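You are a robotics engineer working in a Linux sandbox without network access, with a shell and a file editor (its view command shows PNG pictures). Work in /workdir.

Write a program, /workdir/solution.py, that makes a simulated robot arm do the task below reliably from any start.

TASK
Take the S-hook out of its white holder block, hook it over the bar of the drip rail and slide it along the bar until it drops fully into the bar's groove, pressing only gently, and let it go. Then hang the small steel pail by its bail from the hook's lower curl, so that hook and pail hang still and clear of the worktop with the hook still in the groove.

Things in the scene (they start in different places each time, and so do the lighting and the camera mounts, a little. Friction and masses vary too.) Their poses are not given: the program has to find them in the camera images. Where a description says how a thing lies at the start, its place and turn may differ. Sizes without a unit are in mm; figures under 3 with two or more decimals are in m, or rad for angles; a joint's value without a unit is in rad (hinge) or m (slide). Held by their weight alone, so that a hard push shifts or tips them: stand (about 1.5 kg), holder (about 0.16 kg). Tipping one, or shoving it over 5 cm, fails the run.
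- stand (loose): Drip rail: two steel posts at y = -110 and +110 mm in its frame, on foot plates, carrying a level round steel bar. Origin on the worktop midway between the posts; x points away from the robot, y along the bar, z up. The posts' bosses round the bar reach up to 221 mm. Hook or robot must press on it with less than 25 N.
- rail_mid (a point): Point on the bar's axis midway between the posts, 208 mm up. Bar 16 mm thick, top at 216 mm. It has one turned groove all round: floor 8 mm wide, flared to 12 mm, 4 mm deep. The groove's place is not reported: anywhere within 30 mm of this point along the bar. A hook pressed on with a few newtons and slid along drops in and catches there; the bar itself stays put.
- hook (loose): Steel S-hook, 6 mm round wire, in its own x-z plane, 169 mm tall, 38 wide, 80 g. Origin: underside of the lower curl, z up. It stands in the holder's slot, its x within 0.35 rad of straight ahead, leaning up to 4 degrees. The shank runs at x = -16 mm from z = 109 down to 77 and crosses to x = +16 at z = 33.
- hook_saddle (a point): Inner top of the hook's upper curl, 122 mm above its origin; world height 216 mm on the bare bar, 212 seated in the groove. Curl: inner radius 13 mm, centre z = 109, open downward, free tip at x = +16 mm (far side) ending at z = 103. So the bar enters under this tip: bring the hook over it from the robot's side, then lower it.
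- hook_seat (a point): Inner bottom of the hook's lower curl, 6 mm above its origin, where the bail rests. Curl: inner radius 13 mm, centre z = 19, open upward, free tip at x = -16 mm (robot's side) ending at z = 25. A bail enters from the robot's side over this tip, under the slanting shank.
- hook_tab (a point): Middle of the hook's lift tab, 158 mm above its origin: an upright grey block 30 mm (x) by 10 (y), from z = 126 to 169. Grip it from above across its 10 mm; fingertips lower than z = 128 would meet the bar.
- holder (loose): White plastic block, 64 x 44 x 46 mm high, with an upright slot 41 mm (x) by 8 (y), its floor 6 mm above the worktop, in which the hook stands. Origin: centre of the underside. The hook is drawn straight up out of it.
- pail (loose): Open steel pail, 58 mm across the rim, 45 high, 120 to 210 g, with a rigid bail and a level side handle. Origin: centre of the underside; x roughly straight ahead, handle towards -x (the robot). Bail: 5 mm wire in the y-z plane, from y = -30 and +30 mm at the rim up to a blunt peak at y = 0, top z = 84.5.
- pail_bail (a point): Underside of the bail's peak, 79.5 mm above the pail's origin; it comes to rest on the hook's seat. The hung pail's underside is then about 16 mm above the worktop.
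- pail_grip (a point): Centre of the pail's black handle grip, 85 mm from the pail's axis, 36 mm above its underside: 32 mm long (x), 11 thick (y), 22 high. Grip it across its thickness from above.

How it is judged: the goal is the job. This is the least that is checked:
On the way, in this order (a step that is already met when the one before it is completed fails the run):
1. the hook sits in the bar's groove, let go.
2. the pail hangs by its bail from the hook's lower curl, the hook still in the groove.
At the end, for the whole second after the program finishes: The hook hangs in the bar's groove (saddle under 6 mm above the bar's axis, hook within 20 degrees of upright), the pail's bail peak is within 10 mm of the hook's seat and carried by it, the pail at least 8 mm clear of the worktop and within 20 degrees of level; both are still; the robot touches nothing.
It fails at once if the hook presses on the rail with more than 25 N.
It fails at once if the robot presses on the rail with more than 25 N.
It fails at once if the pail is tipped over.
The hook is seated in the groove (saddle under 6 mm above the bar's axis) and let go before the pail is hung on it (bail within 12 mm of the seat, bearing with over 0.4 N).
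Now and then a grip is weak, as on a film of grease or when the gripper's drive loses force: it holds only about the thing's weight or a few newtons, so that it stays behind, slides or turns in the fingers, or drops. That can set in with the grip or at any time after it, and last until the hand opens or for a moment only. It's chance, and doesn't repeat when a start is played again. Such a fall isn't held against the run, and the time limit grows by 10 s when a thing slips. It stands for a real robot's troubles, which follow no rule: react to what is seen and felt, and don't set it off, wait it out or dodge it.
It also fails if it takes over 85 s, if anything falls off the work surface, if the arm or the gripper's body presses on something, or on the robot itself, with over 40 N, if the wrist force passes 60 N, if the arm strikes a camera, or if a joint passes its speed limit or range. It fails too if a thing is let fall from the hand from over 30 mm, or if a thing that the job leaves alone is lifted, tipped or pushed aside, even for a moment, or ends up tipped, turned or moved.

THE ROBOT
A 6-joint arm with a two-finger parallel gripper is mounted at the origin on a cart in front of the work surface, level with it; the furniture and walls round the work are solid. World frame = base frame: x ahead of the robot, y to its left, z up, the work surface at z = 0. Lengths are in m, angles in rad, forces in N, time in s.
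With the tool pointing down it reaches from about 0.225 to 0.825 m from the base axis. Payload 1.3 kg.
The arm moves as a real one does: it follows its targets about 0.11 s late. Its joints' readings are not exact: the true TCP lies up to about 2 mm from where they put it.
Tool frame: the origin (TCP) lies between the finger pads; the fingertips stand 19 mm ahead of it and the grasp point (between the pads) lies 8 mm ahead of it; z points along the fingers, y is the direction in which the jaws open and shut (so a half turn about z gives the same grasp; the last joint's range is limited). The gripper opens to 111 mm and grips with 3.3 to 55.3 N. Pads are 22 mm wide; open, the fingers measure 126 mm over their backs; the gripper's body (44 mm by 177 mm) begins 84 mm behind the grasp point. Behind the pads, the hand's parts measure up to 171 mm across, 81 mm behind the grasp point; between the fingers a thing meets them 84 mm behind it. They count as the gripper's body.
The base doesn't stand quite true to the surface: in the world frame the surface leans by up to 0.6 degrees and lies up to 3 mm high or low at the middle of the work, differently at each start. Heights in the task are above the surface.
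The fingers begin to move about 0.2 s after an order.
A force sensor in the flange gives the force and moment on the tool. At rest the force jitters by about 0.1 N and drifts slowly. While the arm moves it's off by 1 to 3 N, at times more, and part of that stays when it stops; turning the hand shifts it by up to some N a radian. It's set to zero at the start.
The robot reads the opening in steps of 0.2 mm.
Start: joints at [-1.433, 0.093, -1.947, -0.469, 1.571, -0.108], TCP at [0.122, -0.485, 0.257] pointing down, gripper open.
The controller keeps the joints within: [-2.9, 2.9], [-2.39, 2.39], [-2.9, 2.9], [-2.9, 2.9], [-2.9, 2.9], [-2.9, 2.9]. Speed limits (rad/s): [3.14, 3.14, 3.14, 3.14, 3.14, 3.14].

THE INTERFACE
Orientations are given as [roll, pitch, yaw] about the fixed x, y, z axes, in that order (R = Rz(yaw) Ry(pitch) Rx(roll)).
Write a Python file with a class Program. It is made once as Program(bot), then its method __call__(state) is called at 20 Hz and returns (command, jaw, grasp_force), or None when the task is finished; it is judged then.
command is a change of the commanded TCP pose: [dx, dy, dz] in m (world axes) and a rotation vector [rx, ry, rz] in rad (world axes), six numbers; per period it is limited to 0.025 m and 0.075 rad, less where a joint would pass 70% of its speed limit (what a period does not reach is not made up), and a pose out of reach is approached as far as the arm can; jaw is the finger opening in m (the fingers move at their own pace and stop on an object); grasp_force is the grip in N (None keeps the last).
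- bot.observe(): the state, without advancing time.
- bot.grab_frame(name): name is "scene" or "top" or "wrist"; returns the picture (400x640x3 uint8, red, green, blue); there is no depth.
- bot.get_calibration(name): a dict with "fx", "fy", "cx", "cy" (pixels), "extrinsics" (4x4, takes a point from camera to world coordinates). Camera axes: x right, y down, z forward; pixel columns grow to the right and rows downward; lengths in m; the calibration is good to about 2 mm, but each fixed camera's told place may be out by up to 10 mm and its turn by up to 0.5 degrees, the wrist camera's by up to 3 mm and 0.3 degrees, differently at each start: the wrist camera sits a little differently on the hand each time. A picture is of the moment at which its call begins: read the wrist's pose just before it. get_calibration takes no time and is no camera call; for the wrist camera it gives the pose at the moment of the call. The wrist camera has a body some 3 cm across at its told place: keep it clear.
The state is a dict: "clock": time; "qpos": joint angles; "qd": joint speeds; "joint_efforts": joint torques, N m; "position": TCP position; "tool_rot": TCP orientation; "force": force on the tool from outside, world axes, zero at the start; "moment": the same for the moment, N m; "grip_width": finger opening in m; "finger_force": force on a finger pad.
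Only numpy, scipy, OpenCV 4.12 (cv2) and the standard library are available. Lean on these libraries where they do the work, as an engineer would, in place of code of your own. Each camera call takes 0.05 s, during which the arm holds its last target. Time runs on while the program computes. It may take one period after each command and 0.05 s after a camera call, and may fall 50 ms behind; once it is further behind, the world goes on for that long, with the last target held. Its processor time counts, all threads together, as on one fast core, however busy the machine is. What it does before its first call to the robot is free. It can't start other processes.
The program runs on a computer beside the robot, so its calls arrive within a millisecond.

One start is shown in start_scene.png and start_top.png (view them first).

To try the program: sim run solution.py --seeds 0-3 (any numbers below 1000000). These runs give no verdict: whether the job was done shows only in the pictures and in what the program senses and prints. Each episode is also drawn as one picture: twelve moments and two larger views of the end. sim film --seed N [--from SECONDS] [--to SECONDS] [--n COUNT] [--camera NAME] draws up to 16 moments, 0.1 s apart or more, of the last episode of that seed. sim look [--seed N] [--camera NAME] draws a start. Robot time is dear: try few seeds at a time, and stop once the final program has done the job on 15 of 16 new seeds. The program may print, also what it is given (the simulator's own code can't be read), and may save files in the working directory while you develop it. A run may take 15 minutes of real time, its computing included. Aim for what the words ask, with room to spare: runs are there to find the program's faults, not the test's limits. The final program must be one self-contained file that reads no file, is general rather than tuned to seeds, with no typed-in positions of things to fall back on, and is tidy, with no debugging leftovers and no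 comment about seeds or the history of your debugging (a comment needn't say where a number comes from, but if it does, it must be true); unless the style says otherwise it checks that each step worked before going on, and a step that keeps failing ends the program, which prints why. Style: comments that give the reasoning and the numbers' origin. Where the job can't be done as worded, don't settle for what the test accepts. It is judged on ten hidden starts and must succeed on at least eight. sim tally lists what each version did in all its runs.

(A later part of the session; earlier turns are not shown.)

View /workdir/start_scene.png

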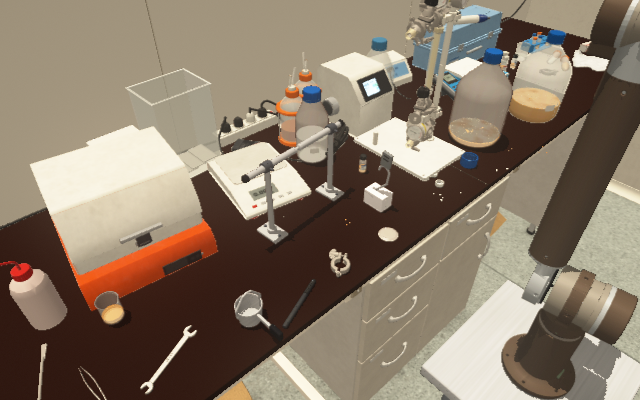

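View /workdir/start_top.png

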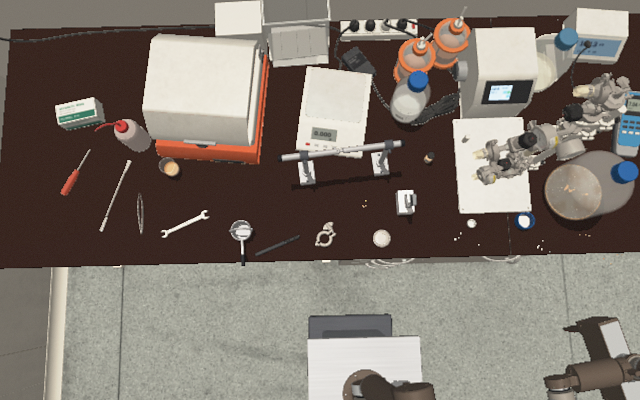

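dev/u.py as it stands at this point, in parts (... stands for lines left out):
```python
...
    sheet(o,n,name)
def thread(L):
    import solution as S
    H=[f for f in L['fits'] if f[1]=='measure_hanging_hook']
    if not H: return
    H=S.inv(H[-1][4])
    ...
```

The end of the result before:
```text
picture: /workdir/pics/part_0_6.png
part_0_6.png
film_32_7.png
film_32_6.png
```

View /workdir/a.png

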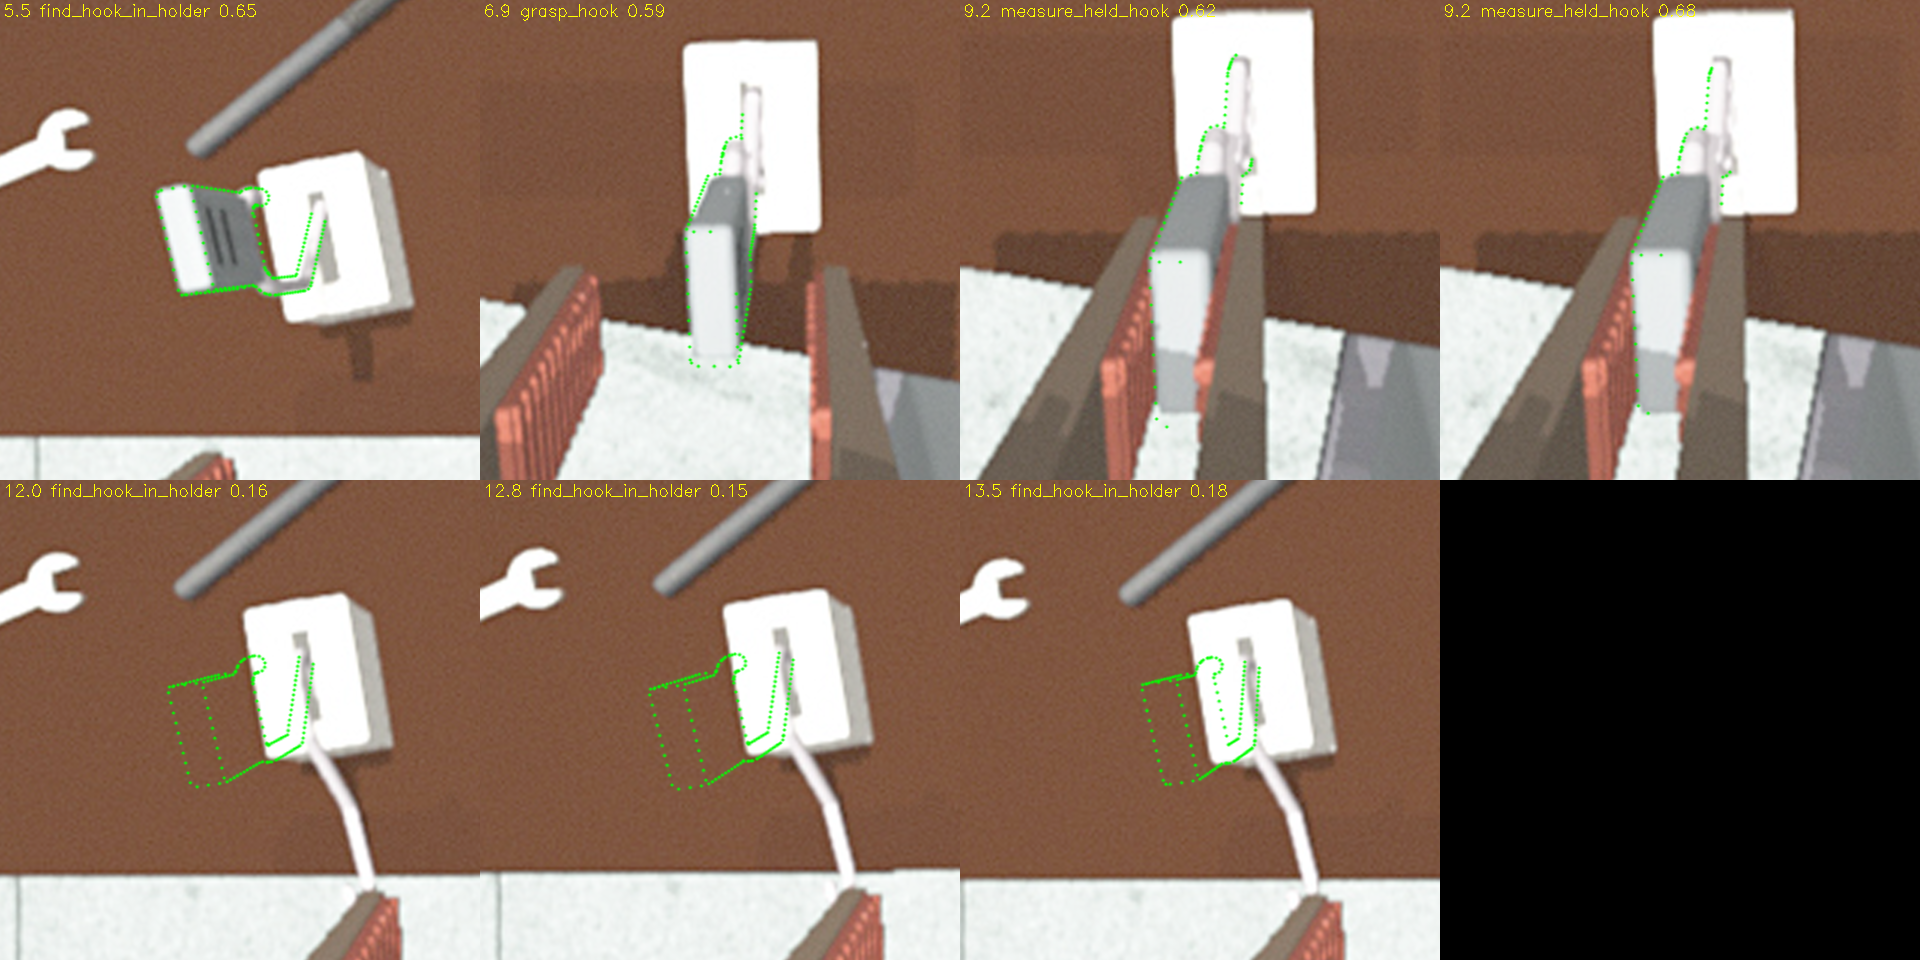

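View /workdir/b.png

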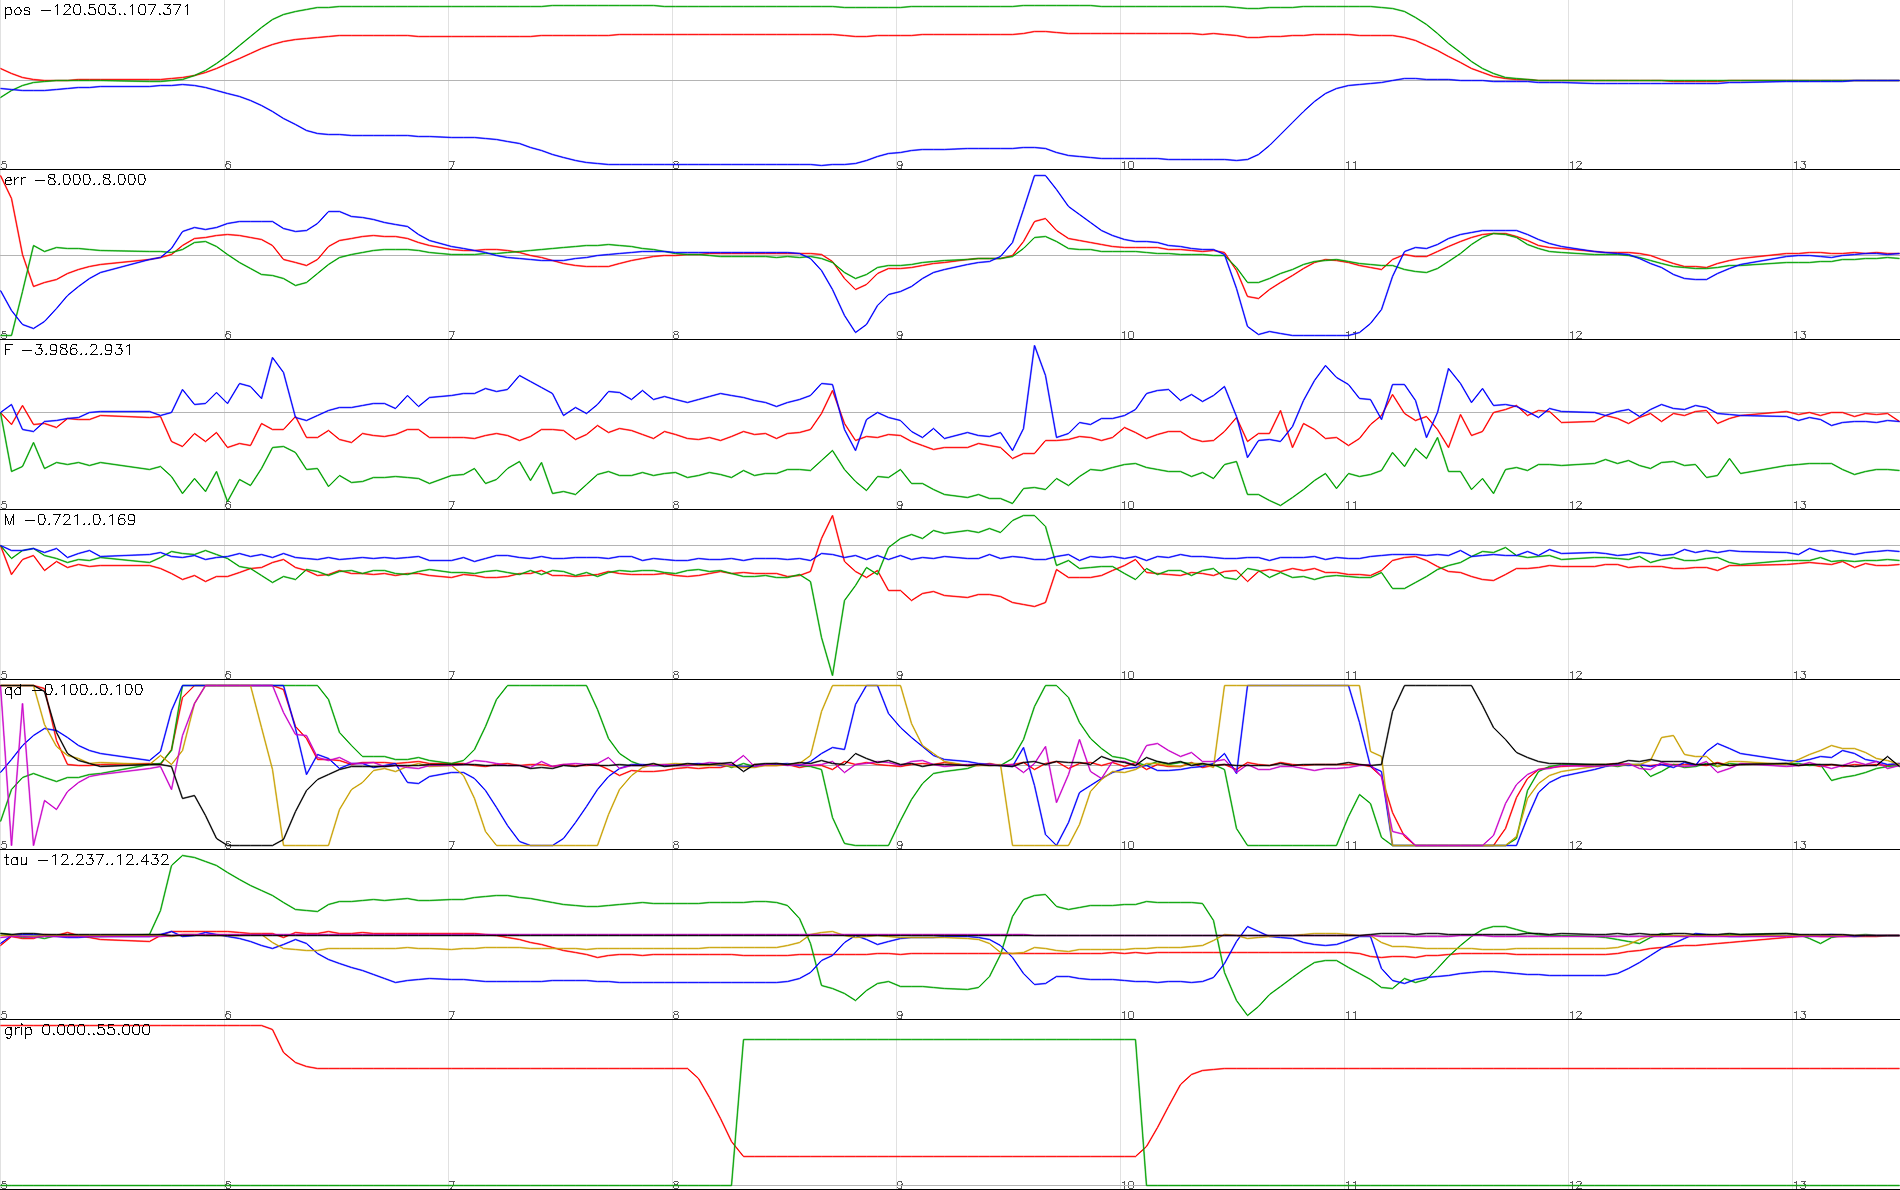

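```bash
cd /workdir/dev; cat > tt.py <<'E'
from u import *
from solution import *
import solution as S
Ls=[load(k) for k in (-5,-4,-3,-2,-1)]
for L in Ls:
    st=[s for s in L['steps'] if 'slide_into_groove' in s[3]]
    if not st: continue
    z=np.mean([s[0]['force'] for s in st[1:5]],0);o=[]
    for s in st[4:]:
        T=S.pose(s[0]['position'],S.Rotation.from_euler('xyz',s[0]['tool_rot']).as_rotvec());o.append(np.r_[S.apply(inv(s[4])@T@s[5],S.SADDLE)*1e3,s[0]['force']-z])
    o=np.array(o);print('crest',np.median(o[(o[:,5]>1.5)&(abs(o[:,1])>8)],0),'end',o[-1],'max',o[:,5].max())
def mk(p):
    m=HookModel.__new__(HookModel);ob=Model.box
    Model.box=lambda self,c,s,step=3:ob(self,(0,0,(p['top']+p['bot'])/2),(p['w'],p['t'],p['top']-p['bot']),step)
    m.__init__();Model.box=ob;return m
D=[]
for L in Ls:
    seen=set()
    for f in L['fits']:
        if f[2]=='HOOK' and f[5]>.45 and f[1]!='measure_hanging_hook' and f[3][-1] not in seen:
            seen.add(f[3][-1]);v=mkview(L,f[3][-1],f[7])
            for i in (0,1): v.blockers[i]=(v.blockers[i][0],v.blockers[i][1]-(.001,.0015,0))
            D.append([v,f[4],f[4],f[1]])
p=dict(top=169,bot=126,w=30,t=10)
def cost(p):
    m=mk(p);r=[refine(m,[d[0]],d[1],d[2],(.003,.003,.003,.01,.03,.01),TAB,(3,2,1.5)) for d in D];return np.mean([x[1] for x in r]),r
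for it in range(2):
    for k in p:
        c=[(cost({**p,k:p[k]+d})[0],d) for d in (-3,-2,-1,-.5,0,.5,1)];p[k]+=max(c)[1];print(k,np.round([x[0] for x in c],3).tolist())
    for d,r in zip(D,cost(p)[1]): d[1]=r[0]
    print(p)
for d in D: print(d[3],(apply(inv(d[2])@d[1],SADDLE)-SADDLE)*1e3,round(match(mk(p),[d[0]],d[1]),2))
sheet([draw(d[0],[(mk(p),d[1])],4,(384,600)) for d in D[-10:]],5,'../a.png')
E
python3 tt.py
```

View /workdir/a.png

```text
crest [  0.3 -16.5   8.7  -1.   -1.4   2.7] end [ 0.6  1.6  4.8 -0.1 -0.3  1.3] max 3.6298425362465574
crest [  0.5 -18.4   9.1  -1.2  -1.    3. ] end [ 1.5  0.2  5.4 -0.7  0.1  1.4] max 4.1161351055010575
crest [  0.6 -16.9   7.6  -2.6  -1.9   4.3] end [ 2.   1.   4.  -1.1 -0.2  1.1] max 6.009367506636252
crest [ 0.7 13.8  7.8 -1.3  4.   4.5] end [-0.1 -2.7  3.7  0.1  3.   0.3] max 7.029626117852581
top [0.705, 0.704, 0.698, 0.694, 0.688, 0.684, 0.68]
bot [0.702, 0.703, 0.707, 0.706, 0.705, 0.704, 0.701]
w [0.691, 0.704, 0.716, 0.713, 0.707, 0.694, 0.679]
t [0.613, 0.672, 0.717, 0.721, 0.716, 0.691, 0.666]
{'top': 166, 'bot': 125, 'w': 29, 't': 9.5}
top [0.687, 0.703, 0.714, 0.719, 0.722, 0.723, 0.725]
bot [0.717, 0.72, 0.722, 0.724, 0.725, 0.723, 0.723]
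w [0.677, 0.692, 0.709, 0.72, 0.725, 0.722, 0.714]
t [0.596, 0.649, 0.706, 0.721, 0.725, 0.716, 0.691]
{'top': 167, 'bot': 125, 'w': 29, 't': 9.5}
find_hook_in_holder [-0.1 -0.2  0.3] 0.7
grasp_hook [ 0.6 -0.2  1.6] 0.61
measure_held_hook [-0.2  0.5 -0.3] 0.82
let_go_of_hook [ 0.4 -0.1  0.7] 0.76
find_hook_in_holder [0.  0.1 1.3] 0.65
grasp_hook [-0.5 -0.3  0.7] 0.65
measure_held_hook [-0.1  0.4 -0.5] 0.65
find_hook_in_holder [ 0.1 -0.4 -0.3] 0.64
grasp_hook [ 0.3  0.  -1.1] 0.7
measure_held_hook [-0.1  0.4 -0.4] 0.68
measure_held_hook [-0.   0.4 -0.8] 0.83
let_go_of_hook [ 0.9 -0.3 -0.1] 0.77
find_hook_in_holder [0.1 0.2 1.3] 0.73
grasp_hook [-0.6  0.1  0.7] 0.74
measure_held_hook [-0.5  0.7 -0. ] 0.67
measure_held_hook [-0.2  0.4 -0.2] 0.84
let_go_of_hook [ 1.4 -0.3 -0.2] 0.7
find_hook_in_holder [-0.   0.1  0.9] 0.73
grasp_hook [-0.4  0.   0.3] 0.73
measure_held_hook [-0.   0.3 -0.3] 0.78
measure_held_hook [-0.   0.3 -0.6] 0.8
let_go_of_hook [0.7 0.5 0. ] 0.76
```

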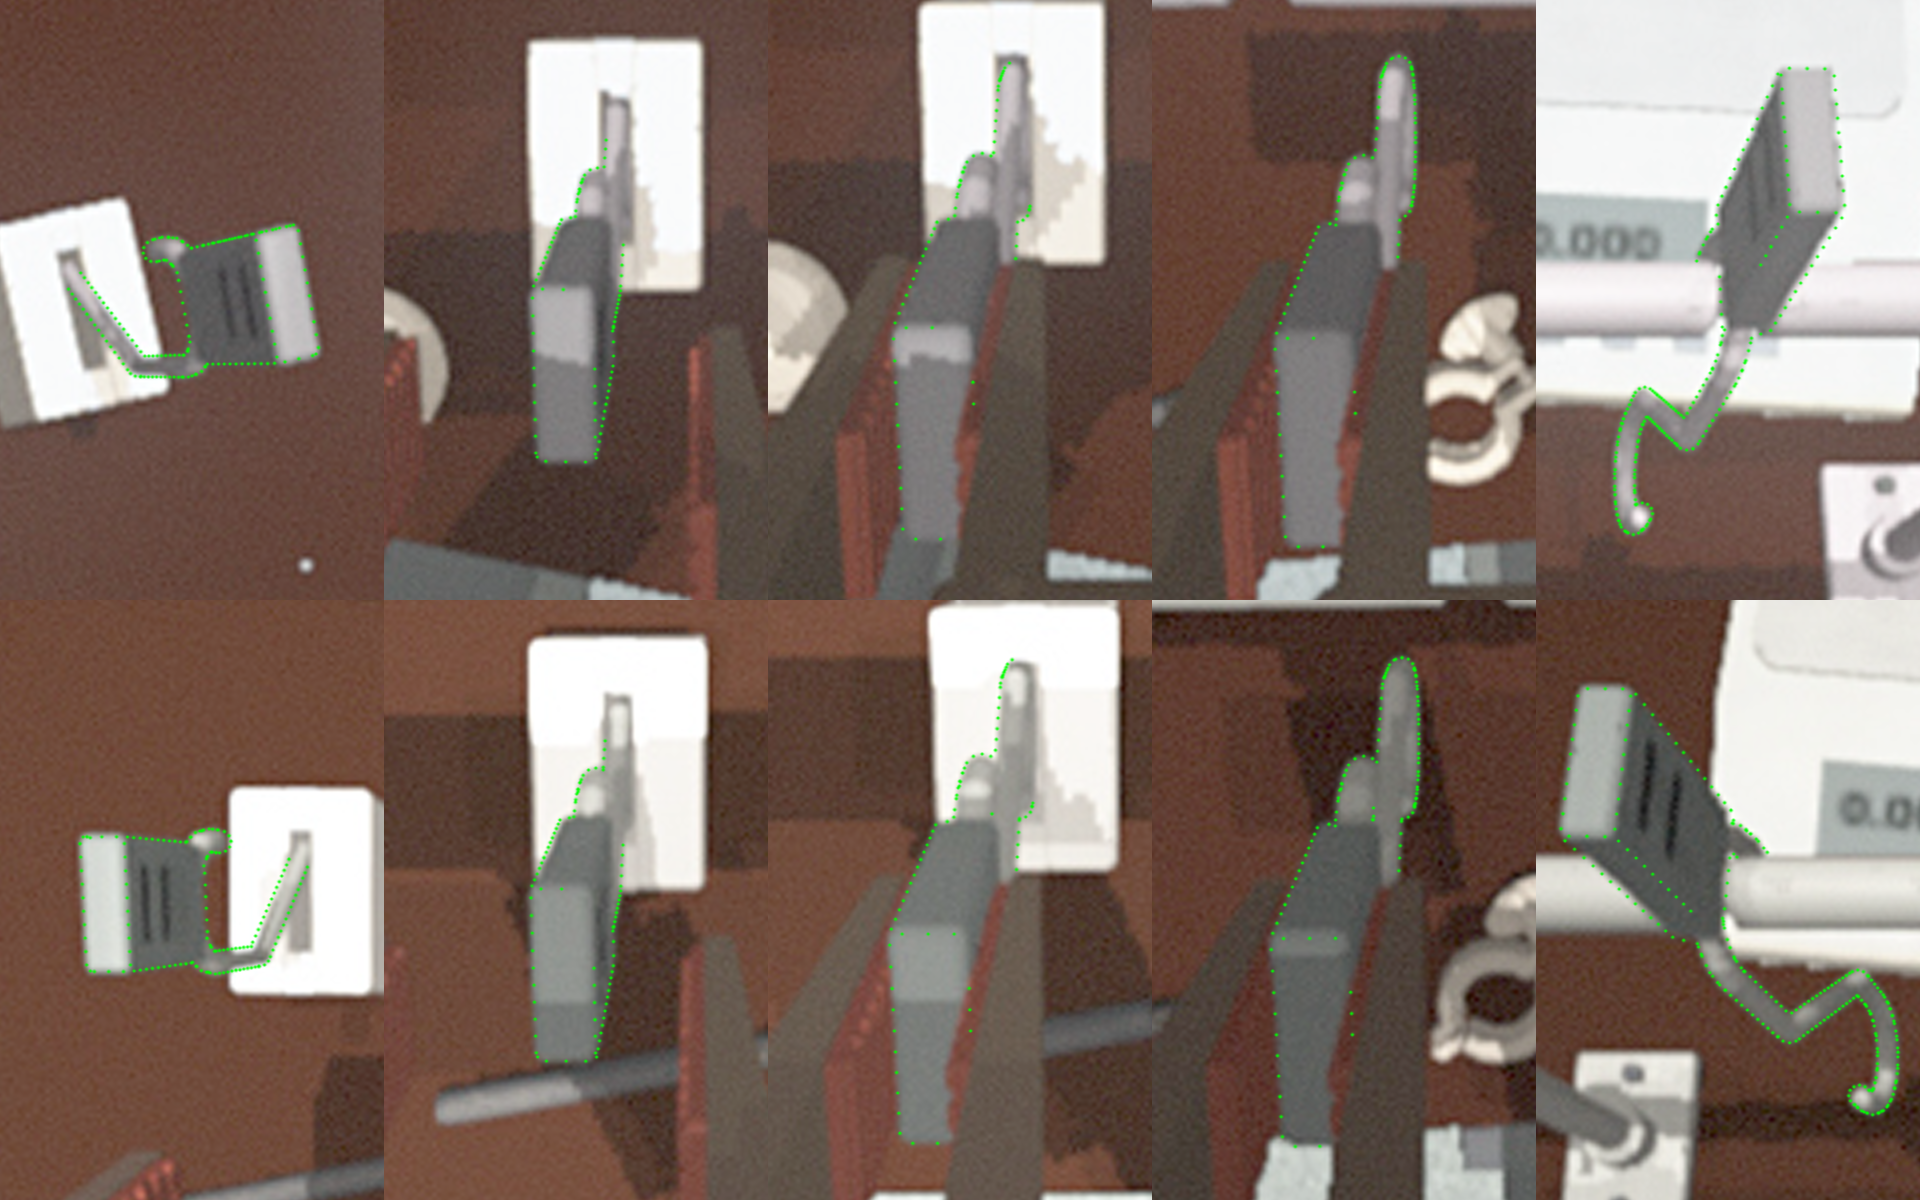

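```bash
cd /workdir; python3 - <<'E'
s=open('solution.py').read()
def rep(a,b):
    global s
    assert s.count(a)==1,(s.count(a),a)
    s=s.replace(a,b)
rep("        self.box((0, 0, 147.5), (30, 10, 43), step=3)","        self.box((0, 0, 146.2), (29, 9.5, 42.5), step=3)  # as the tab looks with its rounded edges")
rep('''        tcp, finger = self.tcp, self.state["grip_width"] / 2 + 0.007
        hand = [(tcp @ pose((0, y, -0.03)), np.array([0.012, 0.007, 0.05])) for y in (-finger, finger)]
''','''        # Fingers and body hide things; the boxes stop short of the pads, so a held thing's edges show.
        tcp, finger = self.tcp, self.state["grip_width"] / 2 + 0.007
        hand = [(tcp @ pose((0, y, -0.03)), np.array([0.011, 0.0055, 0.05])) for y in (-finger, finger)]
''')
rep('''        for _ in range(24):
            yield from self.wait(DT)
            if self.holding and self.state["finger_force"] > 0.5 * FIRM:
                break
        yield from self.wait(0.1)
        if not self.holding:
            raise Fault(f"the fingers closed to {self.state['grip_width'] / MM:.0f} mm, not on the {what}")
''','''        for _ in range(24):
            yield from self.wait(DT)
            if self.holding and self.state["finger_force"] > 0.5 * FIRM:
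                return (yield from self.wait(0.1))
        raise Fault(f"no firm grip on the {what} ({self.state['grip_width'] / MM:.0f} mm, "
                    f"{self.state['finger_force']:.0f} N)")
''')
rep('''        self.jaw = OPEN
        for _ in range(24):''','''        self.jaw, self.grip = OPEN, FIRM
        for _ in range(24):''')
rep('''def fit_standing(model, views, rough, reach=0.03, turn=0.12):
    """A thing that stands on the worktop, which may be 3 mm off and lean by 0.6 degrees."""
    return fit(model, views, rough, (0.03, 0.03, 0.004, 0.006, 0.006, 0.2),
''','''def fit_standing(model, views, rough, reach=0.03, turn=0.12, height=0.002):
    """A thing on the worktop, which may lean by 0.6 degrees and whose height is known this well."""
    return fit(model, views, rough, (0.03, 0.03, height, 0.006, 0.006, 0.2),
''')
s=s[:s.index('# ------------------------------------------------------------------ the job')]+'''# ------------------------------------------------------------------ the job

# The hand in the hook's frame: the fingertips reach z = 138, 10 mm short of meeting the bar.
HOOK_GRIP = hand_pose(0.157 * Z)
# An upright hand on the handle would put its camera, 75 mm ahead and 146 mm above the TCP, into
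# the bar. Leaning back by 25 degrees keeps it clear; much more would fold the elbow to its limit.
TILT = 0.44
PAIL_GRIP = hand_pose(HANDLE, tilt=TILT) @ pose(-0.008 * Z)

LANE = -0.068   # things travel along the rail this far in front of it, clear of posts and feet
CARRY = 0.024   # the pail's height on the way: over the flat clutter, yet with little room to fall
FOUND = 0.38    # least match to count as seen: right fits score 0.5 to 0.85, wrong ones about 0.2
TRIES = 4


class Program:
    def __init__(self, bot):
        self.arm = Arm(bot)
        self.steps = self.run()
        self.stand = self.holder = self.hook = self.pail = None  # latest poses in the world
        self.groove_y = None     # the groove's place in the stand's frame
        self.hook_in = "holder"  # then "hand", then "bar"
        self.in_hand = None      # the held thing's pose in the tool frame

    def __call__(self, state):
        self.arm.state = state
        return next(self.steps, None)

    def run(self):
        try:
            yield from self.survey()
            yield from self.attempt("seat the hook", self.seat_hook, self.hook_seated, self.free_hook)
            yield from self.attempt("hang the pail", self.hang_pail, self.pail_hangs, self.free_pail)
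            if not self.hook_seated():
                raise Fault("the hook has left the groove under the pail")
            yield from self.wait_until_still()
            print("Done: the hook hangs in the groove and carries the pail.")
        except Fault as fault:
            print(f"Stopped: {fault}.")

    def attempt(self, name, stage, done, recover):
        for _ in range(TRIES):
            try:
                yield from stage()
                if not done():
                    raise Fault("it was let go but does not hang where it should")
            except Fault as fault:
                print(f"At {self.arm.state['clock']:.1f} s, trying to {name}: {fault}.")
                yield from recover()
            if done():  # a thing that slipped may still have dropped into place
                return
        raise Fault(f"could not {name} in {TRIES} tries")

    # -------------------------------------------------------------- the rail

    def survey(self):
        arm = self.arm
        top, scene = arm.look("top"), arm.look("scene")
        stand = locate(STAND, top, scene, 0.06)
        holder, pail = locate(HOLDER, top, scene, 0.21), locate(PAIL, top, scene, 0.105)
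        # Swing round near the base, away from the tall apparatus on the bench, to where the whole bar shows.
        via = hand_pose((0.3, -0.25, 0.3), yaw_of(arm.goal) / 2, 0.2)
        yield from arm.move(via, stand @ hand_pose((-0.13, 0, 0.29), tilt=0.4), speed=0.4)
        yield from arm.settle(2 * MM)
        view = arm.look()
        self.stand, quality = fit_standing(STAND, [view], stand, turn=0.04, height=0.005)
        if quality < FOUND:
            raise Fault("the rail is not to be seen")
        self.groove_y = find_groove(view, self.stand)
        self.holder, self.pail = self.on_worktop(holder), self.on_worktop(pail)

    def measure_rail(self, view):
        """Fit the stand anew, so that it shares this view's errors with whatever else is in it.

        The posts' spacing gives the distance from one picture.
        """
        stand, quality = refine(STAND, [view], self.stand, self.stand, (0.005, 0.005, 0.005, 0.002, 0.002, 0.02),
                                BAR / 2, (6, 4, 3, 2, 2, 1.5))
        if quality < FOUND:
            raise Fault("the rail is not where it was")
        if self.hook_in == "bar":
            self.hook = stand @ inv(self.stand) @ self.hook
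        self.stand = stand

    @property
    def groove(self):
        """A frame on the bar's axis in the groove's middle, with the stand's axes."""
        return self.stand @ pose(BAR + self.groove_y * Y)

    def on_worktop(self, thing):
        """The same place and heading, standing on the plane that the stand's feet show."""
        local = inv(self.stand) @ thing
        return self.stand @ pose(local[:3, 3] * (1, 1, 0), yaw_of(local) * Z)

    def side_of(self, thing):
        """+1 if the thing is to the left of the groove, -1 if to the right."""
        return 1.0 if apply(inv(self.groove), thing[:3, 3])[1] > 0 else -1.0

    def hook_at(self, x, y, z):
        """The upright hook's pose with its saddle at this point of the groove's frame."""
        return self.groove @ pose((x, y, z) - SADDLE)

    def saddle_of(self, hook):
        return apply(inv(self.groove) @ hook, SADDLE)

    def inspect_rail(self, side, *via):
        """Go to where the whole rail shows, a little from the side, and see how the hook hangs."""
        arm = self.arm
        yield from arm.move(*via, self.groove @ hand_pose((-0.13, 0.1 * side, 0.08), tilt=TILT), speed=0.25)
        yield from arm.rest()
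        view = arm.look()
        self.measure_rail(view)
        view.blockers += STAND.solids_at(self.stand)
        expected = self.hook_at(0, self.saddle_of(self.hook)[1], IN_GROOVE)
        hook, quality = fit(HOOK, [view], expected, (0.002, 0.01, 0.0007, 0.1, 0.2, 0.15),
                            grid(span(0.003, MM), span(0.024, MM), [0, ON_BAR - IN_GROOVE]),
                            grid(span(0.1, 0.05), span(0.2, 0.04), [0]), SADDLE)
        if quality < FOUND:
            raise Fault("the hook does not hang on the bar")
        self.hook = hook
        return view

    # -------------------------------------------------------------- the hook

    def seat_hook(self):
        if self.hook_in == "bar":
            yield from self.grasp_hook([])
        if self.hook_in == "holder":
            view = yield from self.find_hook_in_holder()
            yield from self.grasp_hook([view])
            yield from self.draw_hook()
        if self.hook_in == "hand":
            yield from self.hook_over_bar()
        yield from self.slide_into_groove()
        yield from self.let_go_of_hook()

    def hook_seated(self):
        """The wire has 2 mm of play on the groove's floor and cannot rest on its steep flanks."""
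        return self.hook_in == "bar" and abs(self.saddle_of(self.hook)[1]) < 0.0035

    def find_hook_in_holder(self):
        """Look from the rail's side, from where the hook's lean shows."""
        arm = self.arm
        arm.jaw = 0.11  # the fingers out of the picture's middle
        offset = (-0.11, 0.02 - 0.13 * self.side_of(self.holder), 0.28)
        yield from arm.move(hand_pose(self.holder[:3, 3] + offset, tilt=0.26))
        yield from arm.rest()
        view = arm.look()
        holder, quality = fit_standing(HOLDER, [view], self.on_worktop(self.holder), turn=0.16, height=0.0005)
        if quality < FOUND:
            raise Fault("the holder is not to be seen")
        self.holder = holder
        view.blockers += HOLDER.solids_at(holder)
        # The slot holds the round lower curl, on which the hook can roll: by a few degrees as a
        # rule, but after a slip right back on to the holder's rim.
        standing = holder @ pose(0.006 * Z)
        hook, quality = fit(HOOK, [view], standing, (0.002, 0.001, 0.001, 0.1, 0.15, 0.03),
                            turns=grid(span(0.075, 0.025), span(0.2, 0.025), [0]), pivot=CURL)
        if quality < FOUND:
            hook, quality = fit(HOOK, [view], standing, (0.005, 0.001, 0.005, 0.05, 1.0, 0.05),
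                                grid(span(0.008, MM), span(0.003, MM), span(0.008, MM) + 0.004),
                                grid(span(0.04, 0.04), span(1.2, 0.04), [0]), CURL)
        if quality < FOUND:
            raise Fault("the hook is not in its holder")
        self.hook = hook
        return view

    def grasp_hook(self, views):
        """Grip the tab along the hook's own lean, as far as TILT, after a look from just above."""
        arm = self.arm
        arm.jaw = OPEN
        pitch = Rotation.from_matrix(self.hook[:3, :3]).as_euler("xyz")[1]
        grip = turned((np.clip(pitch, -TILT, TILT) - pitch) * Y, TAB) @ HOOK_GRIP
        above = self.hook @ grip @ pose(-0.04 * Z)
        yield from arm.move(pose(0.035 * Z) @ above, above)
        yield from arm.settle(2 * MM)
        view = arm.look()
        view.blockers += HOLDER.solids_at(self.holder) + STAND.solids_at(self.stand)
        self.hook, _ = refine(HOOK, views + [view], self.hook, self.hook, (0.002, 0.003, 0.001, 0.02, 0.02, 0.03), TAB)
        yield from arm.move(self.hook @ grip, speed=0.1, limit=8)
        yield from arm.settle()
        self.in_hand = inv(grip)
        yield from arm.close("hook's tab")
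        self.measure_held_hook(arm.look())

    def measure_held_hook(self, view):
        """Update the hook's pose in the hand. The pads leave it free only in their own plane."""
        if not self.arm.holding:
            raise Fault("the hook has slipped out of the fingers")
        view.blockers += HOLDER.solids_at(self.holder) + STAND.solids_at(self.stand)
        expected = view.tcp @ self.in_hand
        hook, quality = refine(HOOK, [view], expected, expected, (0.002, 0.002, 0.001, 0.005, 0.02, 0.01), TAB)
        slid, slid_quality = fit(HOOK, [view], expected, (0.01, 0.001, 0.02, 0.003, 0.3, 0.005),
                                 grid(span(0.009, MM), [0], span(0.02, MM) - 0.01), grid([0], span(0.3, 0.03), [0]), TAB)
        if slid_quality > quality + 0.07:  # more freedom always fits a little better
            hook, quality = slid, slid_quality
        if quality < FOUND:
            raise Fault("the hook is not to be seen in the hand")
        self.in_hand = inv(view.tcp) @ hook

    def draw_hook(self):
        """Straight up; half way, with the curl still in the slot, see that the hook comes along."""
        arm = self.arm
        grasp, tab = arm.goal, apply(self.in_hand, TAB)
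        yield from arm.move(pose(0.022 * Z) @ grasp, speed=0.08, limit=10)
        yield from arm.wait(0.1)
        self.measure_held_hook(arm.look())
        if norm(apply(self.in_hand, TAB) - tab) > 0.004:
            raise Fault("the hook slides in the fingers")
        yield from arm.move(pose(0.058 * Z) @ grasp, speed=0.12, limit=10)  # the slot is 40 mm deep
        self.hook_in = "hand"

    def hook_over_bar(self):
        """Pass the bar under the free tip, 20 mm beside the groove, and lower to just above it."""
        arm = self.arm

        def hand_for(*points):
            return [self.hook_at(*point) @ inv(self.in_hand) for point in points]

        high = 0.037  # the saddle's height at which the bar clears tip and shank by 7 mm each
        beside = 0.02 * self.side_of(self.holder)
        x, y, _ = self.saddle_of(arm.goal @ self.in_hand)
        yield from arm.move(*hand_for((min(x, LANE), y, high), (LANE, beside, high), (-0.05, beside, high)), speed=0.3)
        yield from arm.rest()
        view = arm.look()
        self.measure_rail(view)
        self.measure_held_hook(view)
        yield from arm.move(*hand_for((-0.04, beside, high), (0, beside, high)), speed=0.08, limit=8)
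        self.hook_in, self.hook = "bar", self.hook_at(0, beside, ON_BAR)
        yield from arm.move(*hand_for((0, beside, ON_BAR + 0.005)), speed=0.06, limit=8)
        yield from arm.rest()

    def slide_into_groove(self):
        """Press with about 2 N and slide towards the groove until the hook has dropped 4 mm.

        The big joints stick for several mm when they reverse, so the hand never backs off the
        bar: it only stops going down while the push is enough. Sideways the arm is soft, about
        0.4 N per mm, so the aim runs ahead of the hook by what friction takes.
        """
        arm = self.arm
        zero = yield from arm.mean_force()
        aim = self.saddle_of(arm.goal @ self.in_hand)
        hand = inv(self.groove @ pose(aim)) @ arm.goal
        way = -np.sign(aim[1])
        crest, touched = ON_BAR, False
        for _ in range(round(8 / DT)):
            at = self.saddle_of(arm.tcp @ self.in_hand)
            push = (arm.force - zero) @ self.groove[:3, :3]
            if norm(push) > 14:
                raise Fault("the hook binds on the bar")
            if at[2] < IN_GROOVE - 0.004 or not arm.holding:
                raise Fault("the hook gives way in the fingers")
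            if push[2] > 1.0:
                touched = True
                if abs(at[1]) > 0.008:  # still on the bare bar: its height as felt
                    crest = at[2]
            drop, over_groove = crest - at[2], abs(at[1]) < 0.005
            if over_groove and drop > 0.003 and push[2] > 1.5:
                return
            if over_groove and drop > 0.0015:
                aim[1] -= np.clip(aim[1], -MM, MM)  # caught: take off the sideways pull
            elif way * aim[1] < 0.008 and way * (aim[1] - at[1]) < 0.012:
                aim[1] += way * (0.01 if touched else 0.004) * DT
            aim[2] = min(aim[2] + np.clip(0.003 * (push[2] - 2.0), -0.006, 0.006) * DT, at[2] + 0.001)
            yield from arm.step(self.groove @ pose(aim) @ hand)
        raise Fault("the hook did not drop into the groove")

    def let_go_of_hook(self):
        arm = self.arm
        self.hook = arm.tcp @ self.in_hand
        yield from arm.open()
        # The fingertips must rise over the tab, by 31 mm, before they go sideways.
        yield from self.inspect_rail(self.side_of(self.pail), pose(0.065 * Z) @ arm.goal)

    def free_hook(self):
        """Open the hand only where the hook is supported; with the hook in the air, back off."""
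        arm = self.arm
        if self.hook_in == "bar":
            if arm.jaw == 0:
                yield from self.let_go_of_hook()
            else:
                yield from self.inspect_rail(self.side_of(self.pail), pose(0.065 * Z) @ arm.goal)
        elif self.hook_in == "hand" and arm.holding:
            x = self.saddle_of(arm.goal @ self.in_hand)[0]
            yield from arm.move(pose(min(LANE - x, 0) * self.stand[:3, 0]) @ arm.goal, speed=0.1)
        else:
            if arm.holding:
                lift = apply(arm.goal @ self.in_hand, CURL)[2] - apply(self.hook, CURL)[2]
                yield from arm.move(pose(-max(lift, 0) * Z) @ arm.goal, speed=0.06)
                yield from arm.lower_until_touch(0.003, 0.008, 1.0)
            self.hook_in = "holder"
            yield from arm.open()
            yield from arm.move(pose((0.29 - arm.goal[2, 3]) * Z) @ arm.goal)

    # -------------------------------------------------------------- the pail

    def hang_pail(self):
        if not self.hook_seated():  # an earlier try knocked it out
            yield from self.attempt("seat the hook", self.seat_hook, self.hook_seated, self.free_hook)
        yield from self.grasp_pail()
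        yield from self.carry_pail()
        yield from self.thread_bail()
        yield from self.let_go_of_pail()

    def pail_hangs(self):
        """Only the hook's seat can hold the bail here, 16 mm higher than when the pail stands."""
        off = apply(inv(self.hook_at(0, 0, IN_GROOVE)) @ self.pail, BAIL) - SEAT
        return norm(off[:2]) < 0.014 and abs(off[2]) < 0.008 and lean_of(self.pail) < 0.25

    def grasp_pail(self):
        arm = self.arm
        arm.jaw = OPEN
        rough = self.on_worktop(self.pail)
        yield from arm.move(hand_pose(rough[:3, 3] + (-0.09, -0.05 * self.side_of(rough), 0.15), tilt=TILT))
        yield from arm.rest()
        views = [arm.look()]
        pail, quality = fit_standing(PAIL, views, rough)
        if quality < FOUND:
            raise Fault("the pail is not to be seen standing")
        yield from arm.move(pail @ pose(0.045 * Z) @ PAIL_GRIP, speed=0.25)
        yield from arm.settle(2 * MM)
        views.append(arm.look())
        self.pail, _ = fit_standing(PAIL, views, pail, reach=0.003, turn=0)
        yield from arm.move(self.pail @ PAIL_GRIP, speed=0.1, limit=8)
        yield from arm.settle()
        self.in_hand = inv(PAIL_GRIP)
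        yield from arm.close("pail's handle")
        view = arm.look()  # closing may have shifted it sideways; it still stands on the worktop
        pail, _ = refine(PAIL, [view], self.pail, self.pail, (0.002, 0.003, 0.0005, 0.01, 0.004, 0.03))
        self.in_hand = inv(view.tcp) @ pail

    def watch_pail(self):
        """Take a picture, and raise if the pail has moved in the hand."""
        view = self.arm.look()
        expected = view.tcp @ self.in_hand
        pail, quality = refine(PAIL, [view], expected, expected, (0.002, 0.001, 0.001, 0.005, 0.05, 0.01), HANDLE, (5, 3, 2))
        if not self.arm.holding or quality < 0.8 * FOUND or norm(apply(pail, BAIL) - apply(expected, BAIL)) > 0.003:
            raise Fault("the pail slips in the fingers")
        return view

    def move_pail(self, *waypoints, speed, limit=10):
        yield from self.arm.move(*waypoints, speed=speed, limit=limit, watch=self.watch_pail)

    def bail_at(self, x, z, nose_down=0.0):
        """The hand's pose that puts the bail's underside at this offset from the hook's lower end."""
        upright = pose(apply(self.hook, CURL) - CURL, yaw_of(self.hook) * Z)
        return upright @ pose((x, 0, z), nose_down * Y) @ pose(-BAIL) @ inv(self.in_hand)

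    def carry_pail(self):
        arm = self.arm
        x, y, _ = apply(inv(self.stand), self.pail[:3, 3])
        if x > -0.045 and abs(y - self.groove_y) < 0.06:
            # Set down under the hook, whose underside is 5 mm over the bail: draw it out low.
            yield from self.move_pail(pose((LANE - x) * self.stand[:3, 0] + 0.003 * Z) @ arm.goal, speed=0.06)
        yield from self.move_pail(pose(CARRY * Z) @ arm.goal, speed=0.08)
        way = [(min(x, LANE), y), (LANE, 0.7 * y + 0.3 * self.groove_y), (LANE, self.groove_y)]
        yield from self.move_pail(*[self.stand @ pose((*point, CARRY)) @ inv(self.in_hand) for point in way], speed=0.16)

    def thread_bail(self):
        """The bail must pass over the tip (top at z = 28) and the far rim under the curl (z = 0).

        Level, the rim is only 34 mm below the bail; 12 degrees nose down make that 39, which
        leaves 5 mm to each. The pass is straight, so that no joint reverses and sticks in it.
        """
        arm = self.arm
        nose_down, height = 0.21, 0.0335
        yield from self.move_pail(self.bail_at(LANE, height, nose_down), speed=0.1)
        yield from arm.rest()
        self.measure_rail(self.watch_pail())
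        # From here the curl's tip shows just beyond the bail, and its place is measured once more.
        yield from self.move_pail(self.bail_at(-0.036, height, nose_down), speed=0.05, limit=6)
        yield from arm.settle()
        view = self.watch_pail()
        self.measure_rail(view)
        hook, quality = fit(HOOK, [view], self.hook, (0.001, 0.001, 0.0002, 0.02, 0.04, 0.03),
                            turns=grid(span(0.045, 0.015), span(0.06, 0.015), [0]), pivot=SADDLE)
        if quality < FOUND:
            raise Fault("the hook's lower curl is not to be seen")
        self.hook = hook
        yield from self.move_pail(self.bail_at(0, height, nose_down), speed=0.035, limit=6)
        yield from self.move_pail(self.bail_at(0, SEAT[2] + 0.006), speed=0.04, limit=6)
        yield from arm.rest()
        if not (yield from arm.lower_until_touch(0.011, 0.008, 0.9)):  # the lightest pail weighs 1.2 N
            raise Fault("the bail found no seat")

    def let_go_of_pail(self):
        """Open, draw back along the fingers, and measure the pail from two places."""
        arm = self.arm
        self.pail = self.on_worktop(arm.tcp @ self.in_hand)
        yield from arm.open()
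        yield from arm.move(arm.goal @ pose(-0.07 * Z), speed=0.12)
        yield from arm.rest()
        views = [arm.look(), (yield from self.inspect_rail(self.side_of(self.pail)))]
        pail, quality = fit(PAIL, views, self.pail, (0.02, 0.02, 0.02, 0.1, 0.2, 0.3),
                            grid(span(0.024, 2 * MM), span(0.016, 2 * MM), np.arange(0, 0.022, 0.003)),
                            grid([0], span(0.08, 0.08), span(0.3, 0.06)), BAIL)
        if quality > FOUND:
            self.pail = pail

    def free_pail(self):
        """Set the pail down level, in the curl or on the worktop, before the hand opens."""
        arm = self.arm
        if arm.jaw > 0:
            return (yield from arm.move(arm.goal @ pose(-0.05 * Z), speed=0.12))
        if arm.holding:
            pail = arm.tcp @ self.in_hand
            x, y, z = apply(inv(self.hook) @ pail, BAIL)
            if x > -0.012 and abs(y) < 0.02 and z > 0.003:
                down = self.bail_at(0, SEAT[2])
            else:
                down = self.on_worktop(pail @ pose(BAIL)) @ inv(self.in_hand)
            # If it has turned and so meets its support early, the lightest grip lets it turn back.
            for arm.grip in (FIRM, 0.0):
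                try:
                    yield from arm.move(down, speed=0.05, limit=5)
                    break
                except Fault:
                    yield from arm.rest()
            yield from arm.rest()
        yield from self.let_go_of_pail()

    def wait_until_still(self):
        """Until the pail has stayed within a quarter pixel (0.3 mm) for 1.5 s, two of its swings."""
        arm = self.arm
        first, since = None, 0.0
        while arm.state["clock"] < 83:
            view = arm.look()
            picture = np.uint8(np.clip(2 * view.grey, 0, 255))
            pixels = np.float32(view.outline(PAIL, self.pail)[1])
            if first is not None:
                moved, _, _ = cv2.calcOpticalFlowPyrLK(first, picture, pixels, None)
            if first is None or np.median(norm(moved - pixels, axis=1)) > 0.25:
                first, since = picture, arm.state["clock"]
            elif arm.state["clock"] > since + 1.5:
                return
            yield from arm.wait(0.1)
        raise Fault("the pail keeps swinging")
'''
rep('''"""Where the fixed cameras see a standing thing, the likeliest place first.''','''"""Where the fixed cameras see a standing thing, to some 20 mm.''')
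rep("    return [T for _, T in sorted(found, key=lambda entry: -entry[0])]","    return max(found, key=lambda entry: entry[0])[1]")
open('solution.py','w').write(s)
s=open('dev/u.py').read()
s=s.replace("f[1]=='measure_hanging_hook'","f[1]=='thread_bail'")
open('dev/u.py','w').write(s)
E
dev/go.sh 5-6; cd dev; python3 -c "
from u import *
for k in (-2,-1):
  L=load(k);phases(L);fits(L,('watch_pail','measure_rail'));thread(L)
overlay(L,lambda f:f[2]=='HOOK' or f[1]=='let_go_of_pail','../a.png',n=6,crop=(320,480))"
```

View /workdir/a.png

```text
seed 5: ran (38.63 s, 1.23 s of it while the program computed)
  peaks (forces smoothed over 0.04 s; joint_speed as a share of its limit): {'wrist_N': 4.09, 'joint_speed': 0.46}
  printed:
    Done: the hook hangs in the groove and carries the pail.
    log 9776.04
seed 6: ran (39.62 s, 1.27 s of it while the program computed)
  peaks (forces smoothed over 0.04 s; joint_speed as a share of its limit): {'wrist_N': 4.29, 'joint_speed': 0.45}
  printed:
    Done: the hook hangs in the groove and carries the pail.
    log 9779.83
seed 5 drawn, picture: /workdir/pics/film_34_5.png
seed 6 drawn, picture: /workdir/pics/film_34_6.png
2 run
0.0 survey | 3.8 find_hook_in_holder | 5.0 grasp_hook | 8.1 draw_hook | 9.7 hook_over_bar | 13.4 slide_into_groove | 16.6 let_go_of_hook | 18.6 grasp_pail | 22.4 carry_pail | 25.1 thread_bail | 31.9 let_go_of_pail | 34.9 wait_until_still | 37.2 
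  3.8 survey               STAND  [2]            q=0.80 [589.1  85.4  -0.5   0.3   0.   -3.3]
  5.0 find_hook_in_holder  HOLDER [3]            q=0.73 [ 550.4 -195.9   -1.8    0.3    0.   -12.8]
  5.0 find_hook_in_holder  HOOK   [3]            q=0.59 [ -34.9 -253.8  -81.    -0.2   -6.9   -9.8]
  6.5 grasp_hook           HOOK   [3, 4]         q=0.61 [ -34.6 -254.4  -81.8   -0.1   -6.9   -9.8]
  8.1 measure_held_hook    HOOK   [5]            q=0.65 [ 0.2 -1.  -0.1  0.1 -0.1  0. ]
  8.1 measure_held_hook    HOOK   [5]            q=0.67 [-0.1 -0.2 -5.2  0.  -0.9 -0. ]
  8.9 measure_held_hook    HOOK   [6]            q=0.68 [-1.5 -1.  -0.3  0.1  0.6 -0. ]
  8.9 measure_held_hook    HOOK   [6]            q=0.71 [-2.9 -0.8 -1.   0.1  1.2 -0. ]
 11.4 measure_held_hook    HOOK   [7]            q=0.84 [-0.7 -0.5 -0.4  0.2  0.4 -0.1]
 11.4 measure_held_hook    HOOK   [7]            q=0.84 [-1.1 -0.3 -3.6  0.1 -0.1 -0. ]
 18.6 inspect_rail         HOOK   [8]            q=0.76 [ 1.2  0.3  4.   0.4  1.4 -0.9]
 19.9 grasp_pail           PAIL   [9]            q=0.69 [ -30.1  227.6 -127.2   -0.    -0.    -3.6]
 20.8 grasp_pail           PAIL   [9, 10]        q=0.64 [ -30.6  227.1 -125.9   -0.     0.    -3.6]
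 22.4 grasp_pail           PAIL   [11]           q=0.61 [ -30.7  225.1 -126.1    0.1    0.    -3.9]
 28.5 thread_bail          HOOK   [57]           q=0.83 [ 1.2  0.1  4.   0.3  1.6 -0. ]
 34.9 inspect_rail         HOOK   [87]           q=0.68 [ 1.2  0.5  4.   0.1  2.1 -1.6]
 34.9 let_go_of_pail       PAIL   [86, 87]       q=0.56 [  -0.9   -0.4 -109.9    1.7   -4.7    3.1]
pass [-27.2   1.4  36.4] [-20.9   2.5  34.3] [-13.9   1.2  33.1] [-6.9  0.3 32.9] end [ 1.  -0.2 12.7]
0.0 survey | 3.8 find_hook_in_holder | 5.1 grasp_hook | 8.0 draw_hook | 9.6 hook_over_bar | 13.4 slide_into_groove | 16.1 let_go_of_hook | 18.1 grasp_pail | 21.8 carry_pail | 24.6 thread_bail | 32.2 let_go_of_pail | 35.4 wait_until_still | 38.1 
  3.8 survey               STAND  [2]            q=0.79 [617.7  28.    4.9   0.1   0.4  -1.8]
  5.1 find_hook_in_holder  HOLDER [3]            q=0.76 [457.5 316.2   6.6   0.3   0.4  11.1]
  5.1 find_hook_in_holder  HOOK   [3]            q=0.59 [-179.8  252.8  -80.5    1.1   -6.2   13.1]
  6.5 grasp_hook           HOOK   [3, 4]         q=0.60 [-179.9  252.5  -80.1    1.    -6.1   12.7]
  8.0 measure_held_hook    HOOK   [5]            q=0.72 [-0.3 -1.4 -0.1 -0.   0.2 -0. ]
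  8.0 measure_held_hook    HOOK   [5]            q=0.74 [-3.2 -0.5 -5.6 -0.   0.7 -0. ]
  8.8 measure_held_hook    HOOK   [6]            q=0.60 [-0.8 -1.1 -0.2  0.   0.5  0. ]
  8.8 measure_held_hook    HOOK   [6]            q=0.68 [-3.3 -0.8 -3.4  0.   1.2 -0. ]
 11.4 measure_held_hook    HOOK   [7]            q=0.89 [-0.8 -0.6 -3.4  0.1  0.2  0. ]
 11.4 measure_held_hook    HOOK   [7]            q=0.90 [-0.6 -0.6 -3.8  0.   0.  -0. ]
 18.1 inspect_rail         HOOK   [8]            q=0.72 [ 0.3 -1.3  3.9 -0.1  0.1  1.3]
 19.3 grasp_pail           PAIL   [9]            q=0.71 [-122.  -218.7 -128.5    0.     0.1  -12.9]
 20.2 grasp_pail           PAIL   [9, 10]        q=0.67 [-121.8 -218.9 -128.7    0.1    0.1  -12.6]
 21.8 grasp_pail           PAIL   [11]           q=0.58 [-121.4 -219.3 -128.8    0.1    0.1  -12.1]
 28.0 thread_bail          HOOK   [58]           q=0.85 [ 0.3 -1.2  3.9  0.   0.1  1. ]
 35.4 inspect_rail         HOOK   [88]           q=0.59 [ 0.3 -1.2  3.9 -0.  -0.1  1.7]
 35.4 let_go_of_pail       PAIL   [87, 88]       q=0.58 [   0.9   -2.8 -109.     1.     0.6    1.6]
pass [-26.9  -0.1  37.6] [-20.6  -0.1  35. ] [-13.7   0.   33.7] [-6.8 -0.1 33.4] end [0.1 0.1 5.8]
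```

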